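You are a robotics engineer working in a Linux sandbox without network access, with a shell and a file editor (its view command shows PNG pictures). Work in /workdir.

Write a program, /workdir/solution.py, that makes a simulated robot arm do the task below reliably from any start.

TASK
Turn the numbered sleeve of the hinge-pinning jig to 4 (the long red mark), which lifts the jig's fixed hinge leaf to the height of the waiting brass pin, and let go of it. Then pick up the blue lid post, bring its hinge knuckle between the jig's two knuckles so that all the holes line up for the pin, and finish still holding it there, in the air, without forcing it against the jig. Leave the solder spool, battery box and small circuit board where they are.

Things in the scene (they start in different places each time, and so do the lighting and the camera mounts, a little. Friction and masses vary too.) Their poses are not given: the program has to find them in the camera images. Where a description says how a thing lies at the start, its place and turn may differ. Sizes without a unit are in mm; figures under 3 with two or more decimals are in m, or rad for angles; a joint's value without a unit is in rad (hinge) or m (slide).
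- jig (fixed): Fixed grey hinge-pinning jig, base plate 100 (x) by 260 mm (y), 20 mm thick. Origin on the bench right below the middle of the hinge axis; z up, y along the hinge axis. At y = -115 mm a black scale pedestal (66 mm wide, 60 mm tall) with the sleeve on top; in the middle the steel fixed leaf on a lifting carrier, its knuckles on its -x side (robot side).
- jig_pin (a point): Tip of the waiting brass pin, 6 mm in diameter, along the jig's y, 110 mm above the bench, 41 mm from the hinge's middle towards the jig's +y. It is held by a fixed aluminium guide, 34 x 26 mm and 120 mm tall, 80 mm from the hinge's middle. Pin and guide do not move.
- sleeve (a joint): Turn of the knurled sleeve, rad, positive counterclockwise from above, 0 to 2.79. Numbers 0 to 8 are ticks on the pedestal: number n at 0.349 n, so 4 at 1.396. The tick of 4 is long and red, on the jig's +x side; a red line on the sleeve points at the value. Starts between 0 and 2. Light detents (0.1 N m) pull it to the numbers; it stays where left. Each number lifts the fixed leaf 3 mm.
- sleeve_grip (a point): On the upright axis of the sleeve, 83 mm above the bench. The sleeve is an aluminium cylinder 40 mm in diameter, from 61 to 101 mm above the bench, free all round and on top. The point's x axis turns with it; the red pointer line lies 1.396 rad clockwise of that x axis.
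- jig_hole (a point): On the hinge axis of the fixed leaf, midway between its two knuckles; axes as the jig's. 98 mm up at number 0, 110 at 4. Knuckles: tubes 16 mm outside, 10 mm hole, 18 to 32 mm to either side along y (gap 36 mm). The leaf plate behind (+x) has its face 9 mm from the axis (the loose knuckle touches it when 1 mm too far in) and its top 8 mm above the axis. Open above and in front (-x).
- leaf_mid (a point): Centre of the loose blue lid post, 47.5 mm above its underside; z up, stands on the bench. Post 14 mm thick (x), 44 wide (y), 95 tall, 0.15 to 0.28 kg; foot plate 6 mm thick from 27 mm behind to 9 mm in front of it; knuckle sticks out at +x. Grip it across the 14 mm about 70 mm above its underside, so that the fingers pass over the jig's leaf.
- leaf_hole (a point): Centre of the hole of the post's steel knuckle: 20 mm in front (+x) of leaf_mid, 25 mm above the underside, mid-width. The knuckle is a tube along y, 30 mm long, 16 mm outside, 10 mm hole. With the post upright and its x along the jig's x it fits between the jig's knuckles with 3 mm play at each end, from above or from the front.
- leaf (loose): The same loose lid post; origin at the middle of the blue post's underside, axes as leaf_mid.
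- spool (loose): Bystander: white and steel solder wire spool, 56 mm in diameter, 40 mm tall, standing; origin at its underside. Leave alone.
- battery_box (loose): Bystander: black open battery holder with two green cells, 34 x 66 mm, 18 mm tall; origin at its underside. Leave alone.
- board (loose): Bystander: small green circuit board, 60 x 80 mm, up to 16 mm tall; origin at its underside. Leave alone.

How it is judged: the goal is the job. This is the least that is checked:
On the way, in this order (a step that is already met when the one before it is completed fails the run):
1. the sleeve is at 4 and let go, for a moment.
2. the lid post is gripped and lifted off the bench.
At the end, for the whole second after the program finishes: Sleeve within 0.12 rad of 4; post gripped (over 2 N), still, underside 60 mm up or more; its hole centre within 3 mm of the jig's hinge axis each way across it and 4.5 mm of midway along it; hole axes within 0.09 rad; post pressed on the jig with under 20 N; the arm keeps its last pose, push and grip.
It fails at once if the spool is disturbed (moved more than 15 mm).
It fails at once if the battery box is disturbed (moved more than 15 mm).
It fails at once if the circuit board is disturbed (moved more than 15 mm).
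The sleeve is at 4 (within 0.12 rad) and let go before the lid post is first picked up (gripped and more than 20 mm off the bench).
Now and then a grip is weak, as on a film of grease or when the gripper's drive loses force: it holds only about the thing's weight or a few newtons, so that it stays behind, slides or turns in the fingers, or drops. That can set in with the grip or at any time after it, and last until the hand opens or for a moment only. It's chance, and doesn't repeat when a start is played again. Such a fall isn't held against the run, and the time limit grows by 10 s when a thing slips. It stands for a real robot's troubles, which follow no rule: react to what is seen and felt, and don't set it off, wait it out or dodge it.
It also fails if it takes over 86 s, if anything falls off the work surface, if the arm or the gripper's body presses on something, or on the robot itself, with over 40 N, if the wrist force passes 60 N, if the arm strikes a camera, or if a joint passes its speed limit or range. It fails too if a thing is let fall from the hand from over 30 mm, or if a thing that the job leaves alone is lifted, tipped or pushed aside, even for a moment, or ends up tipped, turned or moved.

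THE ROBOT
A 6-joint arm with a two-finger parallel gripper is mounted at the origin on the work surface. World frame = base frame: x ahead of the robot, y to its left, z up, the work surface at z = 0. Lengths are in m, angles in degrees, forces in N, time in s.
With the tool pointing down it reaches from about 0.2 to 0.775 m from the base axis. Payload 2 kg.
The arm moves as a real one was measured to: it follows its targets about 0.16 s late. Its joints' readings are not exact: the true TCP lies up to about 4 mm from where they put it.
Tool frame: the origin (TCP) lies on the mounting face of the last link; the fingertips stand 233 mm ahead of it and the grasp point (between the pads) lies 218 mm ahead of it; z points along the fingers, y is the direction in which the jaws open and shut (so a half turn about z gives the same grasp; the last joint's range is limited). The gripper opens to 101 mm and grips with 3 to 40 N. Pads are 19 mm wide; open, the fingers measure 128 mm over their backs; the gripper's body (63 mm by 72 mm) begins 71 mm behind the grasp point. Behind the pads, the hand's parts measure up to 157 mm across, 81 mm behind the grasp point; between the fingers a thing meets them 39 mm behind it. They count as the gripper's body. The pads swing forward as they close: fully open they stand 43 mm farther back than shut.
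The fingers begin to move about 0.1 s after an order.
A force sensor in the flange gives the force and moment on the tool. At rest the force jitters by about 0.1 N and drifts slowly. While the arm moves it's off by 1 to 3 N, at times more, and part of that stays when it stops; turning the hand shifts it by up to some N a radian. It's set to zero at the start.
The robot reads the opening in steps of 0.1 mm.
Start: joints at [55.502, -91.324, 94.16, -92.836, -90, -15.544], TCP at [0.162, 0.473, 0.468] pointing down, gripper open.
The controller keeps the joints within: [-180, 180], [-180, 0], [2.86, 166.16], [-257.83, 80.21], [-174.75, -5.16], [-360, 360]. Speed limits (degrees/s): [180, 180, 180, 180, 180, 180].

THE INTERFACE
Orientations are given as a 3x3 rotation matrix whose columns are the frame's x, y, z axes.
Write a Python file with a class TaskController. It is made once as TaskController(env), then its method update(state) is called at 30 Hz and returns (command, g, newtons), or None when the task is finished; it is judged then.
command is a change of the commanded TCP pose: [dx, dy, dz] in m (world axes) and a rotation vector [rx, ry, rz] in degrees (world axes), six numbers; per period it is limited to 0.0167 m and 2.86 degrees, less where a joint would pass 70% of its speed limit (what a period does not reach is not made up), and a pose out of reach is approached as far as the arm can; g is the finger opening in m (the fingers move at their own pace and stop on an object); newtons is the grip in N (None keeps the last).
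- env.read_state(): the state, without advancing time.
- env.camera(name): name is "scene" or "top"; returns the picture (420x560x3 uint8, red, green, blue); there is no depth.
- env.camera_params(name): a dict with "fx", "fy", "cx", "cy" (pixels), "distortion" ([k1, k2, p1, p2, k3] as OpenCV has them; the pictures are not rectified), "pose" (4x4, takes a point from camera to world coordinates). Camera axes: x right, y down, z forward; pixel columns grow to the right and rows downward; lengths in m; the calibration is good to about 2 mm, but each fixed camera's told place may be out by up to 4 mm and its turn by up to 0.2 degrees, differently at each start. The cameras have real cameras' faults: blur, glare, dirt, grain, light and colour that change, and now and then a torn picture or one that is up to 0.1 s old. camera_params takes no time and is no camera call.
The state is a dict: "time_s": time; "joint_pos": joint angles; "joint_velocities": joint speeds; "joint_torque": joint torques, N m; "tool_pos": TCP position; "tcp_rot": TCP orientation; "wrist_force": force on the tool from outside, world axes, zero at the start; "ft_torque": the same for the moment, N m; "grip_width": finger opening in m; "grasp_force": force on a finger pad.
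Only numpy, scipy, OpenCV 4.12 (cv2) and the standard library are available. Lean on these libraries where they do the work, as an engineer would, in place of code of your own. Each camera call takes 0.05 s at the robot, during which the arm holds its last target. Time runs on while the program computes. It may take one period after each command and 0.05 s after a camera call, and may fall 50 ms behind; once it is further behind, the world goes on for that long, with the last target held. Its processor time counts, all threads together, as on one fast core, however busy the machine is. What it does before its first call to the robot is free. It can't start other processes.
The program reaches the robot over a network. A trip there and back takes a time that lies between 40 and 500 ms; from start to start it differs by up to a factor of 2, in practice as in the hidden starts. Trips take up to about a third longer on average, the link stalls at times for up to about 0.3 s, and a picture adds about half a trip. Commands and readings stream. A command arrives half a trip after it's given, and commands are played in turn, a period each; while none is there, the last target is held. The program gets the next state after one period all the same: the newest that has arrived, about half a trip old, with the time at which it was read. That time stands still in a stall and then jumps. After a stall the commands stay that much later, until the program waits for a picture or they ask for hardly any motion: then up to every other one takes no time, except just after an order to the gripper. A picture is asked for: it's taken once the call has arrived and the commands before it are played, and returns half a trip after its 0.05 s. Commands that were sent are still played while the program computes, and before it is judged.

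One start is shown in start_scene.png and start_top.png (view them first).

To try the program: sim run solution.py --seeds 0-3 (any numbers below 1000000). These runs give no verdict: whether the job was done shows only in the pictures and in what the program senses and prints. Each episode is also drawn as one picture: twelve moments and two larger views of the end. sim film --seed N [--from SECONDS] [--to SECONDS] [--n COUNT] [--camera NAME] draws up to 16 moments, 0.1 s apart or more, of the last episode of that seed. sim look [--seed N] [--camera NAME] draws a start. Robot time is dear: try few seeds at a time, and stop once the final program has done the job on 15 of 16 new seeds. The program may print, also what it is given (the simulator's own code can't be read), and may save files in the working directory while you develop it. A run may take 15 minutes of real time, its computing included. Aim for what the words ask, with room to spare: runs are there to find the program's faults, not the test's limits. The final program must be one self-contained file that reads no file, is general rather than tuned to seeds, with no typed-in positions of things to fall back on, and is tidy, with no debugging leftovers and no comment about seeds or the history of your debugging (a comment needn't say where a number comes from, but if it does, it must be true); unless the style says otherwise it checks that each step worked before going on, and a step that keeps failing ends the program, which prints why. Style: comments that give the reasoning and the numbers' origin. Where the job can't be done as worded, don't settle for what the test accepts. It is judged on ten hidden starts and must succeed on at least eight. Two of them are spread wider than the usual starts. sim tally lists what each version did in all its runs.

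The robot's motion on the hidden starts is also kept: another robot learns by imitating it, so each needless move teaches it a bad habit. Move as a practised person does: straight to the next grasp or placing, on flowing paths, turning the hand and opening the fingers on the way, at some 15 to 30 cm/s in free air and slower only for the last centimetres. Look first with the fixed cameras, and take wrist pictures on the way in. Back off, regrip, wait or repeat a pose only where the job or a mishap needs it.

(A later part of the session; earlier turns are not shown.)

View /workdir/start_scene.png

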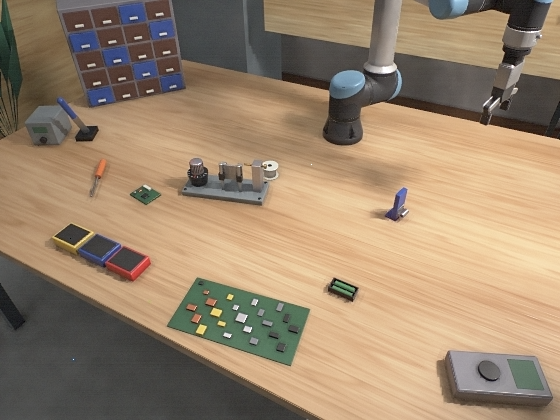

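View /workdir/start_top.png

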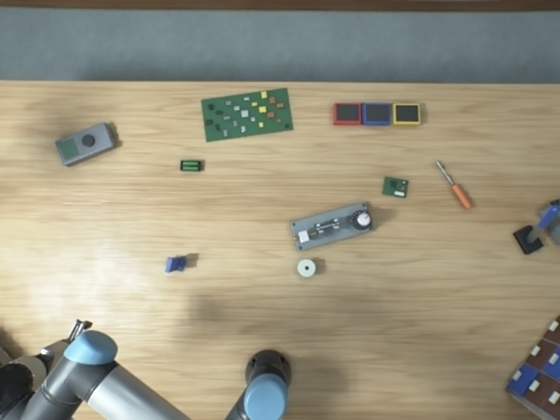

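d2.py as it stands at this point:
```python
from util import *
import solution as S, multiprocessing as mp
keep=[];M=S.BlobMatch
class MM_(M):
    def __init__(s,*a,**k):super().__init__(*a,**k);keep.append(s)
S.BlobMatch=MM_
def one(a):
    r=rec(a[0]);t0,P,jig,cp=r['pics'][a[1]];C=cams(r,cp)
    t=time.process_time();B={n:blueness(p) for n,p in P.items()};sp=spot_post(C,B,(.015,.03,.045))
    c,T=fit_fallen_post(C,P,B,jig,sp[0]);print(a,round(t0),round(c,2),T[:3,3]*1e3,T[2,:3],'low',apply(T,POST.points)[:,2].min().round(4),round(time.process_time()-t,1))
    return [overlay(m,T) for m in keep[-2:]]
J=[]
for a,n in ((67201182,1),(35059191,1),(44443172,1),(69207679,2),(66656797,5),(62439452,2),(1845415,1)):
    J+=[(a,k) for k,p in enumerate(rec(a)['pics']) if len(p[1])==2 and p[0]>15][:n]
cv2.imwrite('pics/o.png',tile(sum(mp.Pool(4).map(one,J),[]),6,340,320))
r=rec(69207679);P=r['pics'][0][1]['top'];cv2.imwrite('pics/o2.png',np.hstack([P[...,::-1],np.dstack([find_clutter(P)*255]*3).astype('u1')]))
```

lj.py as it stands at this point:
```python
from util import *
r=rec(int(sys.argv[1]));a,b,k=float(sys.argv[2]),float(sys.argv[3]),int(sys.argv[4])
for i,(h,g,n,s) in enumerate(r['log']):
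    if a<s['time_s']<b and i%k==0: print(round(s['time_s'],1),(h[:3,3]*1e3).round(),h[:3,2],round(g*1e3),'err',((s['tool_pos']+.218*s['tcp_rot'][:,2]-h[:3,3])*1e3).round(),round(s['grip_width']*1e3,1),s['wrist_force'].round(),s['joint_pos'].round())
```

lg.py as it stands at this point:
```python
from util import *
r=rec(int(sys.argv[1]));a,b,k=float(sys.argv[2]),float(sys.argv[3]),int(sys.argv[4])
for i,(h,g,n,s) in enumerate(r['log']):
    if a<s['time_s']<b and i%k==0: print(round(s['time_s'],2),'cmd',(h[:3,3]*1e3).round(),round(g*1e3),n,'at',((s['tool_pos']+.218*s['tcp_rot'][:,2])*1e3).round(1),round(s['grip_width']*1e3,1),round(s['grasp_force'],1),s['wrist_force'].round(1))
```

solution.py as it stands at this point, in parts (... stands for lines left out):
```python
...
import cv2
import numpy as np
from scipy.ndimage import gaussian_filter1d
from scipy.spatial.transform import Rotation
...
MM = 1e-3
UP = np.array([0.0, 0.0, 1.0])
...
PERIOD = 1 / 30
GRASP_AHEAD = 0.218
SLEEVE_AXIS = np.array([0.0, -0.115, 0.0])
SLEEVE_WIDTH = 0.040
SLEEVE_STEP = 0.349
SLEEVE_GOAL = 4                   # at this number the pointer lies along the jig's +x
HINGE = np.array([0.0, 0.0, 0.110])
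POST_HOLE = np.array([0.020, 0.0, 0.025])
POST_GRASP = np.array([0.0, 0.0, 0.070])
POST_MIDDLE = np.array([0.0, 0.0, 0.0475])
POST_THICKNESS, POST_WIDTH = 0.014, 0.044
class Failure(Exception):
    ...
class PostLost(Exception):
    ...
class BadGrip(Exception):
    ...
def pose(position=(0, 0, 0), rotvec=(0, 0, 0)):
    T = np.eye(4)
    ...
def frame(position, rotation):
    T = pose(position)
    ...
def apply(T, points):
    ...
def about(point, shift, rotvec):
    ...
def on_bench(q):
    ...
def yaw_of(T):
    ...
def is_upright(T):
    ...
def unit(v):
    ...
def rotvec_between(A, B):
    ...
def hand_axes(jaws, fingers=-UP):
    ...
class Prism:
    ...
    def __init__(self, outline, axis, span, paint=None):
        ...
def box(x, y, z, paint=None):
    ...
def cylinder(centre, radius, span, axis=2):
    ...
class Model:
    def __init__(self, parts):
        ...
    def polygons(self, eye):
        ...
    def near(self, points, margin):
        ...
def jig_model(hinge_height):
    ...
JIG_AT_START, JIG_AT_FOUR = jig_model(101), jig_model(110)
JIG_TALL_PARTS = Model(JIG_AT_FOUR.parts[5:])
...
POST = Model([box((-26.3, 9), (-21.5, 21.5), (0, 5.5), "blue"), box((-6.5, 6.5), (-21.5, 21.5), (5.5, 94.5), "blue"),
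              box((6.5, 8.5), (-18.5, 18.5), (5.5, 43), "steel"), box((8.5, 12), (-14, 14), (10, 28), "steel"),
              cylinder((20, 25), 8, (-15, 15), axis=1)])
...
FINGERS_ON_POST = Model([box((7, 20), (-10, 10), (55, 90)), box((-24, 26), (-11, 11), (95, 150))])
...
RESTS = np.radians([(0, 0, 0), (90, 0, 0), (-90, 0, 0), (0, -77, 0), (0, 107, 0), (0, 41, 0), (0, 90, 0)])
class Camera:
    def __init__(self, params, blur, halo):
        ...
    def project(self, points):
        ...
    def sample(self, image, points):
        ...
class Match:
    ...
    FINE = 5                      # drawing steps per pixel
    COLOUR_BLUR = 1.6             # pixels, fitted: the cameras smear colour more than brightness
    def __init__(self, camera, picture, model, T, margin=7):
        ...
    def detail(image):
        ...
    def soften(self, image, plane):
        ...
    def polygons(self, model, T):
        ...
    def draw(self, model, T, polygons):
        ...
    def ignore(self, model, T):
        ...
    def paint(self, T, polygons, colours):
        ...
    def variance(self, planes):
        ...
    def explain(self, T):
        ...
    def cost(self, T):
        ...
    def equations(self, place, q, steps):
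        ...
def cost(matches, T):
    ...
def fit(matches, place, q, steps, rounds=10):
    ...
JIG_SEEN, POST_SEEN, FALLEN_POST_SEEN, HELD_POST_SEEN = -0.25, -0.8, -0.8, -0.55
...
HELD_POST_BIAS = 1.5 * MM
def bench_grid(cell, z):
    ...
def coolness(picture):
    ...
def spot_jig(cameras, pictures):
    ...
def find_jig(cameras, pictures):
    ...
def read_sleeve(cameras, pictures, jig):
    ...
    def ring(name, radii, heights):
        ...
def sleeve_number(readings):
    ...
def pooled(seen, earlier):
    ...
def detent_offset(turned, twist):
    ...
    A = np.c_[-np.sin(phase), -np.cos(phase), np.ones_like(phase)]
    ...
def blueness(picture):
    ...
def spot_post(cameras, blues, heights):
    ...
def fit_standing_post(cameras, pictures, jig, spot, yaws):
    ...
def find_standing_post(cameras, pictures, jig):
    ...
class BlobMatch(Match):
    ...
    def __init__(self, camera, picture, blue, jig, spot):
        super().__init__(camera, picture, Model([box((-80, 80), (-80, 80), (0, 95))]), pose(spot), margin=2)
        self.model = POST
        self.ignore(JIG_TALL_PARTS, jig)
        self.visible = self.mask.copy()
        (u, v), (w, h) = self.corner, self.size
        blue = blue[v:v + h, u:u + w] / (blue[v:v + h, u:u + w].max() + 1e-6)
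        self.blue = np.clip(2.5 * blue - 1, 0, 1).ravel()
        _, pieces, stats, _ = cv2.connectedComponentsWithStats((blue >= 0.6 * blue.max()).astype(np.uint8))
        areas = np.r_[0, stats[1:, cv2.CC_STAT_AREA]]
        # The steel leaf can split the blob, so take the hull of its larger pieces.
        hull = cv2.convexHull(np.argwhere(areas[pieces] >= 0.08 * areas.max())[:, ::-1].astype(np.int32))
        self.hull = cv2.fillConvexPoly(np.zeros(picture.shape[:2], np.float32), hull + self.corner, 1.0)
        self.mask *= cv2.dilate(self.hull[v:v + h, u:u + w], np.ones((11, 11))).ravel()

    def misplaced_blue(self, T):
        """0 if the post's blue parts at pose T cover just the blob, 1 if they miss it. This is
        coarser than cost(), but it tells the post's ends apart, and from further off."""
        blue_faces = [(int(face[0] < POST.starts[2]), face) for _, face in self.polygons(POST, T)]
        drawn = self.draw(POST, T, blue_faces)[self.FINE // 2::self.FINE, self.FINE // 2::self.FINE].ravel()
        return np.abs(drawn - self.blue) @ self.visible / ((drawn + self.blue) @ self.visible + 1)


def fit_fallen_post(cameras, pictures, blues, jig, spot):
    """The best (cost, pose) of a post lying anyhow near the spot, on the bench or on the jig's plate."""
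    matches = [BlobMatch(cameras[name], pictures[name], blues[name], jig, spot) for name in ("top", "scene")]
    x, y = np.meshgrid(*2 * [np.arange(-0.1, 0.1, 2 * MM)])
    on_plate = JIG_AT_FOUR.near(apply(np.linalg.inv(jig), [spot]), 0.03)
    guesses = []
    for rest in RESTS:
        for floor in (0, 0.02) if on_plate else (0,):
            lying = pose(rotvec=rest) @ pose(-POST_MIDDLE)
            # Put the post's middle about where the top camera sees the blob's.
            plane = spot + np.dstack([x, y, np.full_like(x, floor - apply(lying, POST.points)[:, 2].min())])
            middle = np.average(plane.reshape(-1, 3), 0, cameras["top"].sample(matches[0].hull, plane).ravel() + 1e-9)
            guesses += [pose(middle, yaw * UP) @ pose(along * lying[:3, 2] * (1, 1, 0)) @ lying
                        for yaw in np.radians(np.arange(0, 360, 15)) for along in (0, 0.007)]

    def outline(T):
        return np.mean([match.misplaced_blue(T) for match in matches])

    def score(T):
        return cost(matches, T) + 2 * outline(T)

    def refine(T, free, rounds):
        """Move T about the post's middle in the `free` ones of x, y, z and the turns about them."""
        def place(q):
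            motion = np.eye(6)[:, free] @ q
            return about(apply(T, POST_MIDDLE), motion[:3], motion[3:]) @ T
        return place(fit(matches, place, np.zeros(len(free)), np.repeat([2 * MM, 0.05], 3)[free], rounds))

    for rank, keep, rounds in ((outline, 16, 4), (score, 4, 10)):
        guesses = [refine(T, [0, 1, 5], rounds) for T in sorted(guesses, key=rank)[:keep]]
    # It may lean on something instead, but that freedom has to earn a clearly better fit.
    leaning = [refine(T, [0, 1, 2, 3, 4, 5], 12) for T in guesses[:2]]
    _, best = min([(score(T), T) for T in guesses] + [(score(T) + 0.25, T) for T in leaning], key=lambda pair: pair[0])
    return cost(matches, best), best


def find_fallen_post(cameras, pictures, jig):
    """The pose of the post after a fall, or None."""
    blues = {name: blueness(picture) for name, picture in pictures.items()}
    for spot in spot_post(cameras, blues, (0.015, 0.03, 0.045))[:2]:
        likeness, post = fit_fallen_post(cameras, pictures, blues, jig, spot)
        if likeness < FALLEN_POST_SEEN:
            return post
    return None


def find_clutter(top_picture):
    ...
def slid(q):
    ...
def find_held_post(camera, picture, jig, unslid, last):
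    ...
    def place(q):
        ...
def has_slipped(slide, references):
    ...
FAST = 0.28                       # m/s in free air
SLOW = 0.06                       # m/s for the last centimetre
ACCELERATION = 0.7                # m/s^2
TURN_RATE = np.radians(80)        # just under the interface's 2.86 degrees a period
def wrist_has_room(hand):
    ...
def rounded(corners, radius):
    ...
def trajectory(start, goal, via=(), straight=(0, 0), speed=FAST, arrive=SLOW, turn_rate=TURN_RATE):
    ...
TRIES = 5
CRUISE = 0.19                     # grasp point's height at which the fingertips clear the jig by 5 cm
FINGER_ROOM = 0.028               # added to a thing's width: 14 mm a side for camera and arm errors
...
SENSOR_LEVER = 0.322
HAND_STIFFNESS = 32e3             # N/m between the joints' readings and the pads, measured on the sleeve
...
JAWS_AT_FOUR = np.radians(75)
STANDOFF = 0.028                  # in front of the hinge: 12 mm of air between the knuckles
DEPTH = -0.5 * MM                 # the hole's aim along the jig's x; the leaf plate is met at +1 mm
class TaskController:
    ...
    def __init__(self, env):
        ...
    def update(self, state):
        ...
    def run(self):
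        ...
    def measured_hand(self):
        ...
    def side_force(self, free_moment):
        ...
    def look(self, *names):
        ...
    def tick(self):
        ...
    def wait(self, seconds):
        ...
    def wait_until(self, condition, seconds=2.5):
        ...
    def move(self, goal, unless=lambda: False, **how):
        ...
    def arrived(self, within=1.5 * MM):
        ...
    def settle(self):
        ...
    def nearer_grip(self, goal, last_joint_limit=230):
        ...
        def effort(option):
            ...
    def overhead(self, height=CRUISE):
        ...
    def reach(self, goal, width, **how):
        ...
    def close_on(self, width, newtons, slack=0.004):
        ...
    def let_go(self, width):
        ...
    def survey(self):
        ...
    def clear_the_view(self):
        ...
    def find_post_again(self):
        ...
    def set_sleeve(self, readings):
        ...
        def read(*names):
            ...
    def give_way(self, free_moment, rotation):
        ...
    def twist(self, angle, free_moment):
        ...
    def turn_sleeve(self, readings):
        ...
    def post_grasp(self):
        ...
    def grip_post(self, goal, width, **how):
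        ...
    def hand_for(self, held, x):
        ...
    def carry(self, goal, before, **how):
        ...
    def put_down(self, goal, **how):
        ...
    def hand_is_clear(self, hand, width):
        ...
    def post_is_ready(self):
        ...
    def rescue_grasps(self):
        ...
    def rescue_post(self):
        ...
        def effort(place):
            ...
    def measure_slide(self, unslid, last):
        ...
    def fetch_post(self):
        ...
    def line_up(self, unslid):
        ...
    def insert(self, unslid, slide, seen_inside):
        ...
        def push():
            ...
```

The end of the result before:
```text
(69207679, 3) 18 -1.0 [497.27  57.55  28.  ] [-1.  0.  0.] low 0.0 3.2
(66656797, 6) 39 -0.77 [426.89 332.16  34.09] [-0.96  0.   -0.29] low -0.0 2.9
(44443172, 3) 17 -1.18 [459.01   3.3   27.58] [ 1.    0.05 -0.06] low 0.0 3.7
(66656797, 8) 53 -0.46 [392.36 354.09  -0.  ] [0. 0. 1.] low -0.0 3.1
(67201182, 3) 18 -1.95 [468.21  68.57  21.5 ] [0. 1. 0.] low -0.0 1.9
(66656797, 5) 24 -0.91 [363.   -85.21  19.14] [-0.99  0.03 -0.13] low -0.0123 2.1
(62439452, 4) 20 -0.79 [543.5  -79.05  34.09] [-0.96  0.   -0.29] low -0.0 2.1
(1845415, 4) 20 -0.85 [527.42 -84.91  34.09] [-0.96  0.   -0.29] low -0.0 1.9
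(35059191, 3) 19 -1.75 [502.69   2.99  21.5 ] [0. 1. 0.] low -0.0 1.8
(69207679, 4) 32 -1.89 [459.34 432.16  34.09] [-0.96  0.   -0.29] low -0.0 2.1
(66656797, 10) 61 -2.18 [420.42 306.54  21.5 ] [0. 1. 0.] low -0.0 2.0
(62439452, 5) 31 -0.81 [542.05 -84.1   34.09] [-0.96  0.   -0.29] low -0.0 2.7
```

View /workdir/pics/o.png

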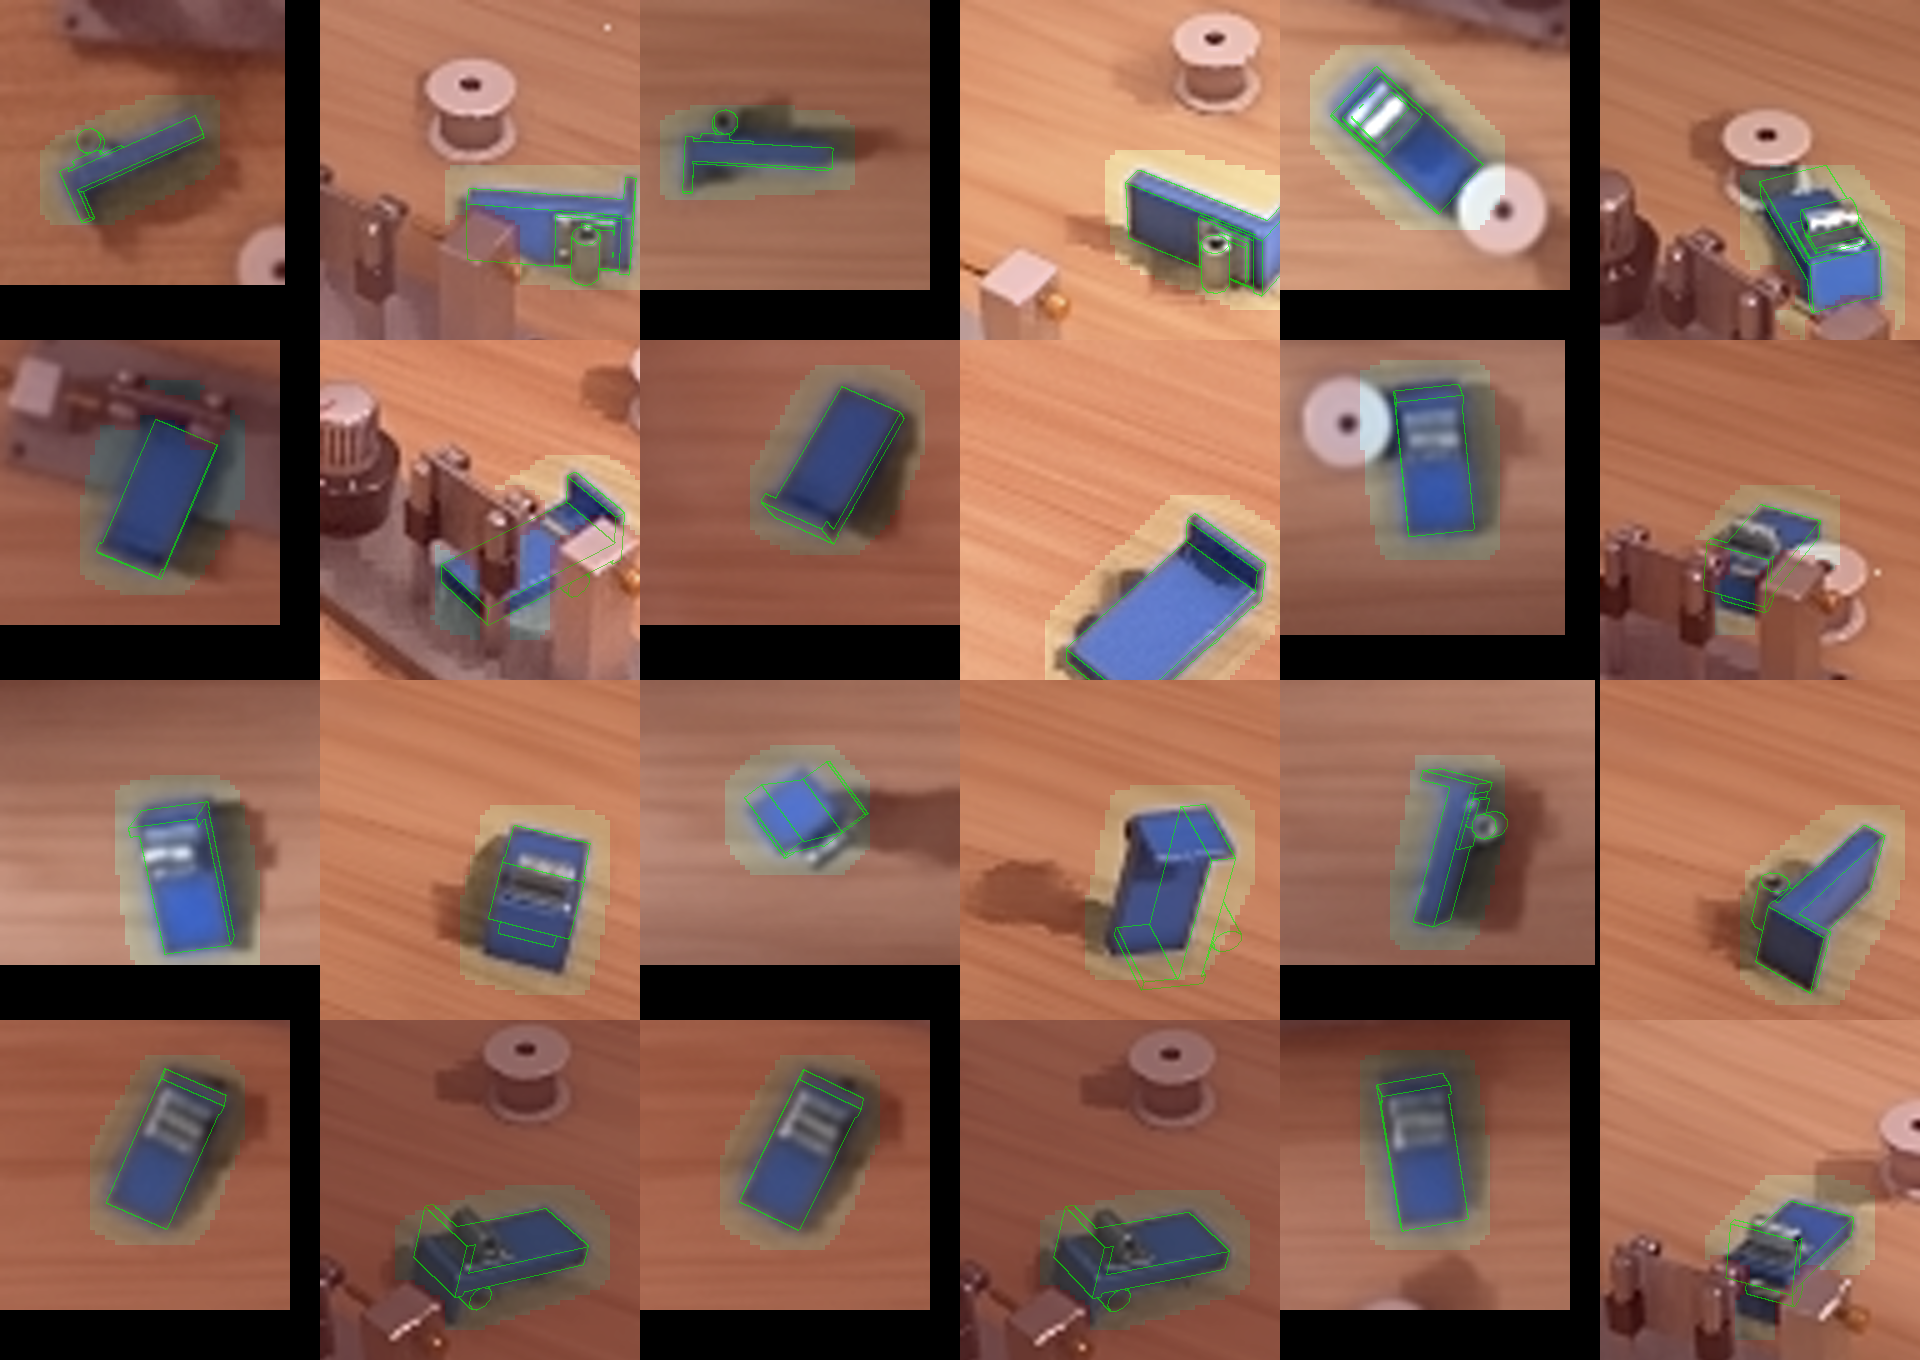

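```bash
cd /workdir; sed -i 's/(0, -77, 0)/(0, -103, 0)/' solution.py; export OPENBLAS_NUM_THREADS=1; python3 d2.py | sort; cp solution.py keep.py
sed -i 's/cost(matches, T) + 2 \* outline(T)/cost(matches, T)/; s/((outline, 16, 4)/((score, 24, 3)/; s/for along in (0, 0.007)/for along in (0,)/' solution.py; echo; python3 d2.py | sort; cp keep.py solution.py
```

```text
(1845415, 4) 20 -1.9 [529.49 -87.69  27.59] [ 0.97  0.   -0.22] low 0.0 1.2
(35059191, 3) 19 -1.75 [502.69   2.99  21.5 ] [0. 1. 0.] low -0.0 1.3
(44443172, 3) 17 -1.55 [458.8    2.81  27.59] [ 0.97  0.   -0.22] low 0.0 2.3
(62439452, 4) 20 -1.87 [542.7  -81.35  27.59] [ 0.97  0.   -0.22] low 0.0 1.7
(62439452, 5) 31 -1.86 [541.15 -86.18  27.59] [ 0.97  0.   -0.22] low 0.0 1.3
(66656797, 10) 61 -2.18 [420.42 306.54  21.5 ] [0. 1. 0.] low -0.0 2.1
(66656797, 5) 24 -1.42 [361.52 -85.34  27.59] [ 0.97  0.   -0.22] low 0.0 1.2
(66656797, 6) 39 -2.05 [427.89 333.61  27.59] [ 0.97  0.   -0.22] low 0.0 1.3
(66656797, 8) 53 -0.46 [392.36 354.09  -0.  ] [0. 0. 1.] low -0.0 2.9
(67201182, 3) 18 -1.95 [468.21  68.57  21.5 ] [0. 1. 0.] low -0.0 1.3
(69207679, 3) 18 -1.0 [497.27  57.55  28.  ] [-1.  0.  0.] low 0.0 1.7
(69207679, 4) 32 -1.89 [459.34 432.16  34.09] [-0.96  0.   -0.29] low -0.0 1.4

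(1845415, 4) 20 -1.91 [529.47 -87.62  27.59] [ 0.97  0.   -0.22] low 0.0 1.5
(35059191, 3) 19 -1.75 [502.72   3.01  21.5 ] [0. 1. 0.] low -0.0 2.6
(44443172, 3) 17 -1.55 [458.66   2.73  27.59] [ 0.97  0.   -0.22] low 0.0 1.6
(62439452, 4) 20 -1.86 [542.69 -81.35  27.59] [ 0.97  0.   -0.22] low 0.0 1.5
(62439452, 5) 31 -1.86 [541.15 -86.18  27.59] [ 0.97  0.   -0.22] low 0.0 1.6
(66656797, 10) 61 -2.2 [420.49 306.64  21.5 ] [0. 1. 0.] low -0.0 2.0
(66656797, 5) 24 -1.42 [361.53 -85.3   27.59] [ 0.97  0.   -0.22] low 0.0 2.3
(66656797, 6) 39 -2.05 [427.85 333.63  27.59] [ 0.97  0.   -0.22] low 0.0 1.8
(66656797, 8) 53 -0.67 [391.99 356.4   -0.  ] [0. 0. 1.] low -0.0 3.0
(67201182, 3) 18 -1.95 [468.15  68.57  21.5 ] [0. 1. 0.] low -0.0 2.0
(69207679, 3) 18 -1.0 [497.27  57.55  28.  ] [-1.  0.  0.] low 0.0 2.5
(69207679, 4) 32 -1.89 [459.34 432.16  34.09] [-0.96  0.   -0.29] low -0.0 2.0
```

```bash
cd /workdir; python3 - <<'E'
s=open('solution.py').read()
def rep(a,b):
    global s
    assert s.count(a)==1,a
    s=s.replace(a,b)
def between(a,b,new):
    global s
    i=s.index(a);j=s.index(b,i) if b else len(s)
    s=s[:i]+new+s[j:]
between("\n    def misplaced_blue","\n\ndef fit_fallen_post","")
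rep("        self.visible = self.mask.copy()\n","")
rep('''        blue = blue[v:v + h, u:u + w] / (blue[v:v + h, u:u + w].max() + 1e-6)
        self.blue = np.clip(2.5 * blue - 1, 0, 1).ravel()
''','''        blue = blue[v:v + h, u:u + w]
''')
between("            guesses += [pose(middle","    def refine",'''            guesses += [pose(middle, yaw * UP) @ lying for yaw in np.radians(np.arange(0, 360, 15))]

''')
between("    for rank, keep, rounds","def find_fallen_post",'''    for keep, rounds in ((24, 3), (4, 10)):
        guesses = [refine(T, [0, 1, 5], rounds) for T in sorted(guesses, key=lambda T: cost(matches, T))[:keep]]
    # It may lean on something instead, but that freedom has to earn a clearly better fit.
    leaning = [refine(T, [0, 1, 2, 3, 4, 5], 12) for T in guesses[:2]]
    return min([(cost(matches, T), T) for T in guesses] + [(cost(matches, T) + 0.25, T) for T in leaning],
               key=lambda result: result[0])


''')
open('solution.py','w').write(s)
E
(cat solution.py dev.py; echo "PROBE=False;DROP=[.9,1.2,1.5]") > x.py; sim run x.py --seeds 18-19;  (cat solution.py dev.py; echo "PROBE=False;DROP=[2.6,3.7]") > x.py; sim run x.py --seeds 20-21;  (cat solution.py dev.py; echo "PROBE=False;DROP=[4.3,.6]") > x.py; sim run x.py --seeds 23-24
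```

```text
seed 18: ran (71.58 s, 7.22 s of it while the program computed)
  peaks (forces smoothed over 0.04 s; joint_speed as a share of its limit): {'wrist_N': 18.56, 'joint_speed': 0.61}
  printed:
     sleeve ['top', 'scene'] [43.] t=0.0
     clicks amp 0.135 res 0.012 1.2
     jig [575.83   2.77] -15 shift [-3.   -0.77] post [398.58 262.44] 18
     sleeve ['top'] [77.] t=9.7
     forced drop t=12.1 [0.52 0.02 0.15]
    Recovering: the grip gave way, so the post goes back to be gripped afresh.
    Recovering: the post slipped out of the fingers.
     standing -0.05 [401.34 268.59   0.  ] t=13.9
     fallen -1.37 [462.63  -5.44  27.59] up [ 0.97  0.   -0.22] t=17.2
    Recovering: the post slipped out of the fingers.
     fallen -1.40 [461.47  -4.47  27.59] up [ 0.97  0.   -0.22] t=28.3
     fallen -2.04 [378.64 302.43  27.59] up [ 0.97  0.   -0.22] t=41.9
    Recovering: the post slipped out of the fingers.
     standing -0.12 [406.26 262.83   0.  ] t=49.5
     fallen -2.05 [379.75 304.43  27.59] up [ 0.97  0.   -0.22] t=51.9
     standing -2.41 [401.02 263.67   0.  ] t=62.4
     held t=68.2 [ 1.7  -2.59  0.44] cost -1.52 grip 33.0
     held t=69.7 [ 1.91 -2.75 -0.03] cost -2.34 grip 33.0
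    Done: the sleeve is at 4 and the post is held in line with the pin.
     finished t=70.1
     rec 44443701
seed 19: ran (81.5 s, 13.93 s of it while the program computed)
  peaks (forces smoothed over 0.04 s; joint_speed as a share of its limit): {'wrist_N': 18.44, 'joint_speed': 0.47}
  printed:
     sleeve ['top', 'scene'] [20.] t=0.0
     clicks amp 0.135 res 0.012 -0.8
     jig [585.93  32.4 ] -15 shift [-3.16 -0.43] post [491.58 417.52] -50
     sleeve ['top'] [82.] t=10.2
     forced drop t=12.5 [0.5  0.11 0.16]
    Recovering: the grip gave way, so the post goes back to be gripped afresh.
    Recovering: the post slipped out of the fingers.
     standing -0.07 [485.28 413.35   0.  ] t=14.4
     fallen -0.92 [505.21  56.11  47.59] up [ 0.97  0.   -0.22] t=17.5
    Recovering: the fingers did not close on the post.
     fallen -0.95 [507.41  58.62  47.59] up [ 0.97  0.   -0.22] t=29.9
    Recovering: the fingers did not close on the post.
     fallen -0.93 [507.33  59.26  47.59] up [ 0.97  0.   -0.22] t=42.0
    Recovering: the fingers did not close on the post.
     fallen -0.92 [506.65  61.84  28.  ] up [-1.  0.  0.] t=53.5
     fallen -1.86 [461.89 438.01  34.09] up [-0.96  0.   -0.29] t=69.3
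     standing -2.12 [487.21 420.72   0.  ] t=79.8
    Stopped: the post keeps slipping or will not line up.
     rec 69207798
seed 18 drawn, picture: /workdir/pics/film_74_18.png
seed 19 drawn, picture: /workdir/pics/film_74_19.png
2 run
seed 20: stopped at 25.25 s: the force at the wrist passed 60 N (25.25 s, 1.75 s of it while the program computed)
  peaks (forces smoothed over 0.04 s; joint_speed as a share of its limit): {'wrist_N': 62.65, 'joint_speed': 0.68}
  printed:
     sleeve ['top', 'scene'] [16.] t=0.0
     clicks amp 0.126 res 0.022 -2.2
     jig [454.69 -82.13] 1 shift [-1.42  4.84] post [380.67 330.29] -126
     sleeve ['top'] [68.] t=10.4
     forced drop t=13.9 [ 0.41 -0.08  0.15]
     held t=14.0 [-1.99  1.    0.97] cost -2.09 grip 33.5
    Recovering: the grip gave way, so the post goes back to be gripped afresh.
    Recovering: the post slipped out of the fingers.
     standing -0.01 [377.68 331.07   0.  ] t=15.8
     fallen -1.38 [364.21 -85.33  27.59] up [ 0.97  0.   -0.22] t=19.0
seed 21: stopped at 34.60 s: the force at the wrist passed 60 N (34.6 s, 1.98 s of it while the program computed)
  peaks (forces smoothed over 0.04 s; joint_speed as a share of its limit): {'wrist_N': 63.12, 'joint_speed': 0.7}
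  printed:
     sleeve ['top', 'scene'] [22.] t=0.0
     clicks amp 0.133 res 0.008 -0.3
     jig [ 645.3  -101.01] -14 shift [-3.04 -0.28] post [562.05 247.91] -87
     sleeve ['top'] [77.] t=10.7
    Recovering: the grip gave way, so the post goes back to be gripped afresh.
    Recovering: the grip gave way, so the post goes back to be gripped afresh.
     standing -1.73 [561.93 249.46   0.  ] t=14.5
     held t=18.8 [ 0.77  0.89 -0.12] cost -1.78 grip 34.4
     forced drop t=19.3 [ 0.6  -0.09  0.15]
    Recovering: the grip gave way, so the post goes back to be gripped afresh.
    Recovering: the post slipped out of the fingers.
     standing -0.03 [556.74 243.86   0.  ] t=21.2
     fallen -1.95 [542.44 -81.95  27.59] up [ 0.97  0.   -0.22] t=24.9
seed 20 drawn, picture: /workdir/pics/film_76_20.png
seed 21 drawn, picture: /workdir/pics/film_76_21.png
2 run
seed 23: ran (50.05 s, 4.08 s of it while the program computed)
  peaks (forces smoothed over 0.04 s; joint_speed as a share of its limit): {'wrist_N': 15.52, 'joint_speed': 0.59}
  printed:
     sleeve ['top', 'scene'] [18.] t=0.0
     clicks amp 0.116 res 0.037 None
     jig [ 504.48 -105.69] -14 shift [-0.27  3.06] post [599.12 184.39] 49
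     sleeve ['scene'] [84.] t=7.1
     sleeve ['top'] [78.] t=10.4
     forced drop t=11.8 [0.59 0.17 0.2 ]
    Recovering: the grip gave way, so the post goes back to be gripped afresh.
    Recovering: the post slipped out of the fingers.
     standing -0.40 [598.75 174.27   0.  ] t=13.7
     fallen -1.90 [611.22 177.13  34.09] up [-0.96  0.   -0.29] t=16.7
     fallen -2.12 [606.58 139.37  34.09] up [-0.96  0.   -0.29] t=30.2
     standing -1.95 [599.67 182.11   0.  ] t=41.3
     held t=46.8 [-0.36  1.09  0.7 ] cost -2.09 grip 33.9
     held t=48.2 [ 0.34  0.33 -0.44] cost -2.16 grip 33.9
    Done: the sleeve is at 4 and the post is held in line with the pin.
     finished t=48.6
     rec 73799485
seed 24: ran (25.0 s, 2.77 s of it while the program computed)
  peaks (forces smoothed over 0.04 s; joint_speed as a share of its limit): {'wrist_N': 10.53, 'joint_speed': 0.57}
  printed:
     sleeve ['top', 'scene'] [22.] t=0.0
     clicks amp 0.131 res 0.010 -0.1
     jig [533.   -65.43] 0 shift [ 0.7 -1.6] post [539.5  369.56] -134
     sleeve ['top'] [80.] t=10.5
     held t=14.4 [-1.    0.62  0.78] cost -1.71 grip 34.5
     forced drop t=15.7 [ 0.51 -0.07  0.15]
     held t=15.9 [ -0.76 -34.16   0.08] cost -1.19 grip 34.5
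    Recovering: the grip gave way, so the post goes back to be gripped afresh.
    Recovering: the post slipped out of the fingers.
     standing -0.04 [542.46 374.73   0.  ] t=17.7
     fallen -1.37 [515.88 -68.69  20.  ] up [0. 0. 1.] t=21.0
    Stopped: the post has fallen where the fingers have no room.
     rec 73003210
seed 23 drawn, picture: /workdir/pics/film_78_23.png
seed 24 drawn, picture: /workdir/pics/film_78_24.png
2 run
```

```bash
cd /workdir; sim film --seed 20 --from 23.7 --to 25.3 --n 4; sim film --seed 21 --from 30 --to 34.6 --n 8; python3 lj.py 44443701 22.5 25.5 5; python3 lj.py 44443701 58.5 61.5 5;python3 lj.py 73799485 18 30 14; python3 lg.py 73799485 5 7.3 2
```

```text
picture: /workdir/pics/part_1_20.png
picture: /workdir/pics/part_2_21.png
22.5 [440. -43. 122.] [ 0.  0. -1.] 72 err [-14.  27.  58.] 72.0 [0. 1. 2.] [ -20. -101.  113. -102.  -90.  -82.]
22.7 [441. -43.  88.] [ 0.  0. -1.] 72 err [-5. 10. 67.] 72.0 [0. 0. 1.] [ -22.  -98.  115. -106.  -90.  -83.]
22.8 [441. -43.  55.] [ 0.  0. -1.] 72 err [-1.  2. 68.] 72.0 [-0. -0. -0.] [ -23.  -96.  117. -112.  -90.  -84.]
23.0 [441. -43.  35.] [-0.  0. -1.] 72 err [ 0.  0. 56.] 72.0 [0. 1. 1.] [ -23.  -94.  121. -117.  -90.  -83.]
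23.2 [441. -43.  26.] [-0.  0. -1.] 72 err [ 0. -0. 32.] 72.0 [-1.  1. -0.] [ -23.  -91.  124. -123.  -90.  -83.]
23.3 [441. -43.  25.] [-0.  0. -1.] 72 err [-0. -0. 14.] 72.0 [ 1.  0. -0.] [ -23.  -89.  125. -126.  -90.  -83.]
23.5 [441. -43.  25.] [-0.  0. -1.] 0 err [-0.  0.  3.] 72.0 [-0.  0.  0.] [ -23.  -88.  126. -128.  -90.  -83.]
23.7 [441. -43.  25.] [-0.  0. -1.] 0 err [-0.  0.  0.] 68.0 [0. 0. 0.] [ -23.  -88.  126. -129.  -90.  -83.]
23.8 [441. -43.  25.] [-0.  0. -1.] 0 err [-0. -0.  0.] 46.9 [0. 0. 0.] [ -23.  -88.  126. -129.  -90.  -83.]
24.0 [441. -43.  31.] [-0.  0. -1.] 0 err [ 0. -0. -6.] 42.7 [-2.  1.  8.] [ -23.  -88.  126. -129.  -90.  -83.]
24.2 [441. -43.  56.] [-0.  0. -1.] 0 err [ -0.   0. -31.] 43.5 [ 1.  0. -1.] [ -23.  -88.  126. -129.  -90.  -83.]
24.3 [441. -43.  90.] [-0. -0. -1.] 0 err [ -0.   0. -57.] 43.3 [ 1.  0. -2.] [ -23.  -89.  126. -127.  -90.  -83.]
24.5 [440. -37. 122.] [-0. -0. -1.] 0 err [  1.  -7. -66.] 28.4 [-1. -1. -1.] [ -23.  -91.  124. -123.  -90.  -84.]
24.7 [437. -19. 142.] [-0. -0. -1.] 42 err [  4. -24. -54.] 0.3 [1. 0. 0.] [ -23.  -93.  121. -118.  -90.  -88.]
24.8 [437. -19. 142.] [-0. -0. -1.] 42 err [  3. -17. -24.] -0.0 [ 0. -1.  0.] [ -22.  -96.  118. -113.  -90.  -91.]
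25.0 [437. -19. 143.] [-0. -0. -1.] 42 err [ 1. -3. -5.] 8.2 [ 0. -0.  0.] [ -21.  -97.  116. -109.  -90.  -93.]
25.2 [437. -19. 161.] [-0. -0. -1.] 42 err [  0.  -0. -20.] 29.4 [ 0. -0. -0.] [ -20.  -97.  116. -109.  -90.  -93.]
25.3 [437. -19. 185.] [-0. -0. -1.] 42 err [ -0.  -0. -41.] 41.9 [ 0.  0. -1.] [ -20.  -98.  116. -108.  -90.  -93.]
58.7 [409. 254.  99.] [-0.17  0.3  -0.94] 0 err [ -0.  -0. -29.] 42.4 [-1. -1. -2.] [  -6.  -78.  113.  -98.  -59. -134.]
58.8 [409. 254. 112.] [-0.1   0.17 -0.98] 0 err [ -0.  -0. -29.] 42.3 [-1. -1. -4.] [  -2.  -83.  113. -102.  -65. -126.]
59.0 [408. 255. 126.] [-0.02  0.03 -1.  ] 0 err [ -0.  -1. -29.] 42.3 [-1. -2. -3.] [   3.  -87.  113. -106.  -72. -119.]
59.1 [407. 256. 139.] [ 0.07 -0.11 -0.99] 0 err [  1.  -2. -31.] 42.3 [-0. -2. -2.] [   7.  -89.  113. -109.  -78. -113.]
59.3 [404. 259. 151.] [ 0.15 -0.25 -0.96] 0 err [  3.  -5. -28.] 42.3 [-0. -1. -3.] [  14.  -90.  112. -111.  -88. -106.]
59.5 [397. 267. 152.] [ 0.22 -0.38 -0.9 ] 0 err [  9. -12. -16.] 42.3 [ 0. -2. -3.] [  21.  -90.  111. -111.  -97.  -99.]
59.7 [394. 271. 140.] [ 0.29 -0.5  -0.81] 0 err [  9. -12.   8.] 42.3 [ 0. -4. -2.] [  27.  -89.  109. -111. -106.  -93.]
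59.8 [393. 272. 127.] [ 0.35 -0.61 -0.71] 0 err [ 4. -6. 23.] 42.3 [ 0. -2. -1.] [  34.  -87.  108. -110. -115.  -86.]
60.0 [393. 272. 109.] [ 0.39 -0.68 -0.62] 0 err [ 1. -2. 31.] 42.3 [ 1. -2. -1.] [  40.  -82.  108. -109. -124.  -78.]
60.1 [393. 272.  98.] [ 0.39 -0.68 -0.62] 0 err [-0. -1. 30.] 42.3 [ 1. -3. -0.] [  44.  -78.  108. -107. -132.  -71.]
60.3 [393. 272.  91.] [ 0.39 -0.68 -0.62] 0 err [-0. -0. 18.] 42.3 [ 1. -3. -3.] [  47.  -73.  108. -106. -137.  -65.]
60.5 [393. 272.  75.] [ 0.39 -0.68 -0.62] 0 err [-0. -0. 25.] 43.5 [ 0. -4. -1.] [  47.  -72.  109. -106. -138.  -64.]
60.7 [393. 272.  65.] [ 0.39 -0.68 -0.62] 0 err [-0.  0. 26.] 43.5 [ 0. -4. -1.] [  47.  -71.  109. -108. -138.  -64.]
60.8 [393. 272.  58.] [ 0.39 -0.68 -0.62] 0 err [-0.  0. 18.] 43.5 [ 1. -4. -1.] [  47.  -70.  110. -110. -138.  -64.]
61.0 [393. 272.  58.] [ 0.39 -0.68 -0.62] 0 err [-0. -0.  8.] 43.5 [ 1. -4. -2.] [  47.  -69.  111. -111. -138.  -64.]
61.2 [393. 272.  58.] [ 0.39 -0.68 -0.62] 72 err [ 0. -0.  3.] 43.7 [-3. -5. 15.] [  47.  -68.  111. -112. -138.  -64.]
61.3 [393. 272.  58.] [ 0.39 -0.68 -0.62] 72 err [ 0. -0.  1.] 44.2 [ 0. -4.  3.] [  47.  -68.  111. -112. -138.  -64.]
61.5 [393. 272.  67.] [ 0.39 -0.68 -0.62] 72 err [ -0.  -0. -10.] 62.5 [ 0. -3.  1.] [  47.  -68.  111. -113. -138.  -64.]
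19.3 [190. 457. 247.] [ 0.  0. -1.] 72 err [-26.  15.   3.] 48.1 [-0. -0.  0.] [ 55. -91.  94. -93. -90. -16.]
19.8 [270. 411. 237.] [ 0.  0. -1.] 72 err [-53.  31.   7.] 72.0 [-0.  0. -1.] [ 48. -92.  96. -94. -90. -19.]
20.2 [351. 365. 227.] [ 0.  0. -1.] 72 err [-55.  32.   7.] 72.0 [-0. -1.  1.] [ 38. -92.  97. -95. -90. -22.]
20.7 [431. 319. 217.] [ 0.  0. -1.] 72 err [-54.  31.   7.] 72.0 [-1. -1. -0.] [ 28. -89.  96. -97. -90. -25.]
21.2 [512. 274. 207.] [ 0.  0. -1.] 72 err [-54.  31.   7.] 72.0 [-1. -1. -0.] [ 20. -84.  92. -98. -90. -27.]
21.6 [593. 228. 197.] [ 0.  0. -1.] 72 err [-55.  32.   8.] 72.0 [-1. -2. -0.] [ 13. -77.  85. -98. -90. -26.]
22.1 [648. 196. 137.] [ 0.  0. -1.] 72 err [-31.  18.  48.] 72.0 [ 0. -4.  1.] [  7. -69.  78. -98. -90. -25.]
22.6 [651. 194.  46.] [ 0.  0. -1.] 72 err [-0.  0. 68.] 72.0 [-1. -3.  1.] [   5.  -64.   80. -107.  -90.  -21.]
23.0 [651. 194.  25.] [-0.  0. -1.] 0 err [-0. -0. 11.] 72.0 [-1. -4.  0.] [   5.  -60.   86. -117.  -90.  -18.]
23.5 [651. 194.  25.] [-0.  0. -1.] 0 err [-0. -0.  0.] 44.7 [-1. -4.  2.] [   5.  -59.   87. -118.  -90.  -18.]
23.9 [651. 194.  82.] [-0. -0. -1.] 0 err [ -0.  -0. -49.] 42.8 [-1. -4. -4.] [   5.  -59.   86. -117.  -90.  -18.]
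24.4 [639. 192. 148.] [-0. -0. -1.] 0 err [ 11.   3. -46.] 42.8 [ 0. -2. -2.] [   5.  -63.   81. -108.  -90.  -36.]
24.9 [600. 182. 118.] [ 0. -0. -1.] 0 err [22.  5. 34.] 42.8 [ 1. -1. -2.] [   5.  -69.   82. -103.  -90.  -63.]
25.4 [599. 182.  65.] [ 0. -0. -1.] 0 err [ 0.  0. 32.] 42.8 [-1.  2. -4.] [   5.  -70.   91. -112.  -90.  -89.]
25.8 [599. 182.  32.] [ 0. -0. -1.] 0 err [-0.  0. 24.] 43.7 [-2.  2. -3.] [   5.  -67.   95. -117.  -90.  -94.]
26.3 [599. 182.  25.] [ 0. -0. -1.] 72 err [-0. -0.  2.] 43.7 [-1.  2. -2.] [   5.  -65.   97. -121.  -90.  -94.]
26.8 [599. 182.  50.] [ 0. -0. -1.] 72 err [ -0.  -0. -25.] 71.8 [-1.  2.  0.] [   5.  -65.   97. -122.  -90.  -94.]
27.2 [599. 182. 167.] [ 0. -0. -1.] 72 err [  0.   0. -79.] 71.8 [-2.  2. -1.] [   5.  -69.   92. -113.  -90.  -94.]
27.7 [588. 190. 192.] [ 0.  0. -1.] 72 err [12. -8. -8.] 71.8 [-1.  3.  1.] [   5.  -73.   83. -100.  -90.  -94.]
28.2 [491. 254. 205.] [ 0.  0. -1.] 72 err [ 70. -46. -10.] 71.8 [-0.  2. -1.] [  7. -77.  86. -99. -90. -91.]
28.6 [383. 326. 220.] [ 0.  0. -1.] 72 err [ 74. -49. -10.] 71.8 [-1.  1. -0.] [ 17. -86.  95. -99. -90. -75.]
29.1 [275. 398. 235.] [ 0.  0. -1.] 72 err [ 73. -47. -10.] 71.8 [0. 1. 0.] [ 29. -92.  98. -97. -90. -54.]
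29.6 [177. 463. 249.] [ 0.  0. -1.] 72 err [ 63. -41.  -9.] 71.8 [ 0.  1. -0.] [ 44. -93.  98. -94. -90. -32.]
5.05 cmd [ 478. -218.   80.] 0 10 at [ 477.6 -217.5   80. ] 39.9 7.5 [-8.3  2.5 11. ]
5.12 cmd [ 477. -218.   80.] 0 10 at [ 477.5 -217.5   80.1] 39.9 10.8 [-3.4  2.6  4.3]
5.18 cmd [ 477. -217.   80.] 0 10 at [ 477.5 -217.5   80.1] 39.9 10.8 [-3.5  2.5  4.4]
5.25 cmd [ 477. -217.   80.] 0 10 at [ 477.5 -217.5   80.1] 39.9 10.8 [-3.4  2.4  4.3]
5.33 cmd [ 477. -218.   80.] 0 25 at [ 477.5 -217.5   80.1] 39.9 10.7 [-3.2  2.4  4.1]
5.39 cmd [ 477. -218.   80.] 0 25 at [ 477.5 -217.5   80.1] 39.9 10.7 [-2.5  2.4  3.7]
5.44 cmd [ 477. -217.   80.] 0 25 at [ 477.5 -217.6   80.3] 39.4 26.4 [-4.2  3.3  5.9]
5.53 cmd [ 477. -217.   80.] 0 25 at [ 477.5 -217.5   80.2] 39.4 26.4 [-2.9  2.9  5.8]
5.58 cmd [ 477. -217.   80.] 0 25 at [ 477.4 -217.5   80.3] 39.4 26.4 [-2.6  3.2  5.5]
5.65 cmd [ 477. -217.   80.] 0 25 at [ 477.5 -217.5   80.2] 39.4 26.4 [-2.6  3.3  5.5]
5.72 cmd [ 477. -217.   80.] 0 25 at [ 477.5 -217.5   80.3] 39.4 26.4 [-1.8  2.9  5.3]
5.78 cmd [ 477. -217.   80.] 0 25 at [ 477.5 -217.5   80.2] 39.4 26.4 [-1.5  3.   4.2]
5.86 cmd [ 478. -217.   80.] 0 25 at [ 477.6 -217.5   80.3] 39.4 26.4 [0.4 3.  3.9]
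5.92 cmd [ 478. -217.   80.] 0 25 at [ 477.7 -217.5   80.3] 39.4 26.3 [0.8 3.  3.4]
5.98 cmd [ 478. -217.   80.] 0 25 at [ 477.8 -217.5   80.3] 39.4 26.2 [2.2 3.1 2.6]
6.06 cmd [ 478. -217.   80.] 0 25 at [ 478.  -217.4   80.3] 39.4 26.0 [3.5 3.7 1. ]
6.11 cmd [ 478. -217.   80.] 0 25 at [ 478.1 -217.4   80.3] 39.4 26.0 [5.  3.9 0.6]
6.18 cmd [ 478. -217.   80.] 0 25 at [ 478.3 -217.3   80.3] 39.4 26.1 [6.1 3.9 0.4]
6.24 cmd [ 478. -217.   80.] 0 25 at [ 478.5 -217.2   80.3] 39.4 26.2 [ 6.2  5.3 -0.1]
6.33 cmd [ 479. -217.   80.] 0 25 at [ 478.7 -217.1   80.3] 39.4 26.1 [ 6.5  5.9 -0.7]
6.38 cmd [ 479. -217.   80.] 0 25 at [ 478.9 -217.    80.3] 39.4 26.0 [7.  6.6 0.2]
6.46 cmd [ 479. -217.   80.] 0 25 at [ 479.1 -216.9   80.3] 39.4 26.1 [5.4 7.2 0.3]
6.51 cmd [ 479. -217.   80.] 0 25 at [ 479.3 -216.8   80.3] 39.4 26.3 [4.2 8.5 1.6]
6.59 cmd [ 479. -217.   80.] 0 25 at [ 479.5 -216.6   80.3] 39.4 26.3 [3.3 8.2 2.2]
6.66 cmd [ 480. -217.   80.] 0 25 at [ 479.6 -216.5   80.3] 39.4 26.3 [1.4 9.8 3.3]
6.72 cmd [ 480. -216.   80.] 0 25 at [ 479.7 -216.3   80.3] 39.4 26.2 [1.4 9.7 3.6]
6.78 cmd [ 480. -216.   80.] 0 25 at [ 479.8 -216.2   80.3] 39.4 26.2 [-0.6  8.8  4.3]
6.85 cmd [ 480. -216.   80.] 0 25 at [ 479.9 -216.2   80.3] 39.4 26.3 [-1.6  9.3  4.3]
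6.92 cmd [ 480. -216.   80.] 68 25 at [ 480.  -216.1   80.3] 39.4 26.3 [-3.1  8.6  4.6]
6.98 cmd [ 480. -216.   80.] 68 25 at [ 480.  -216.    80.2] 39.4 26.4 [-3.7  7.6  4.7]
7.04 cmd [ 480. -216.   80.] 68 25 at [ 480.  -216.    80.3] 39.4 26.4 [-4.6  7.3  4.9]
7.06 cmd [ 480. -216.   80.] 68 25 at [ 480.  -216.    80.3] 39.4 26.4 [-4.7  7.1  5. ]
```

View /workdir/pics/part_1_20.png

View /workdir/pics/part_2_21.png

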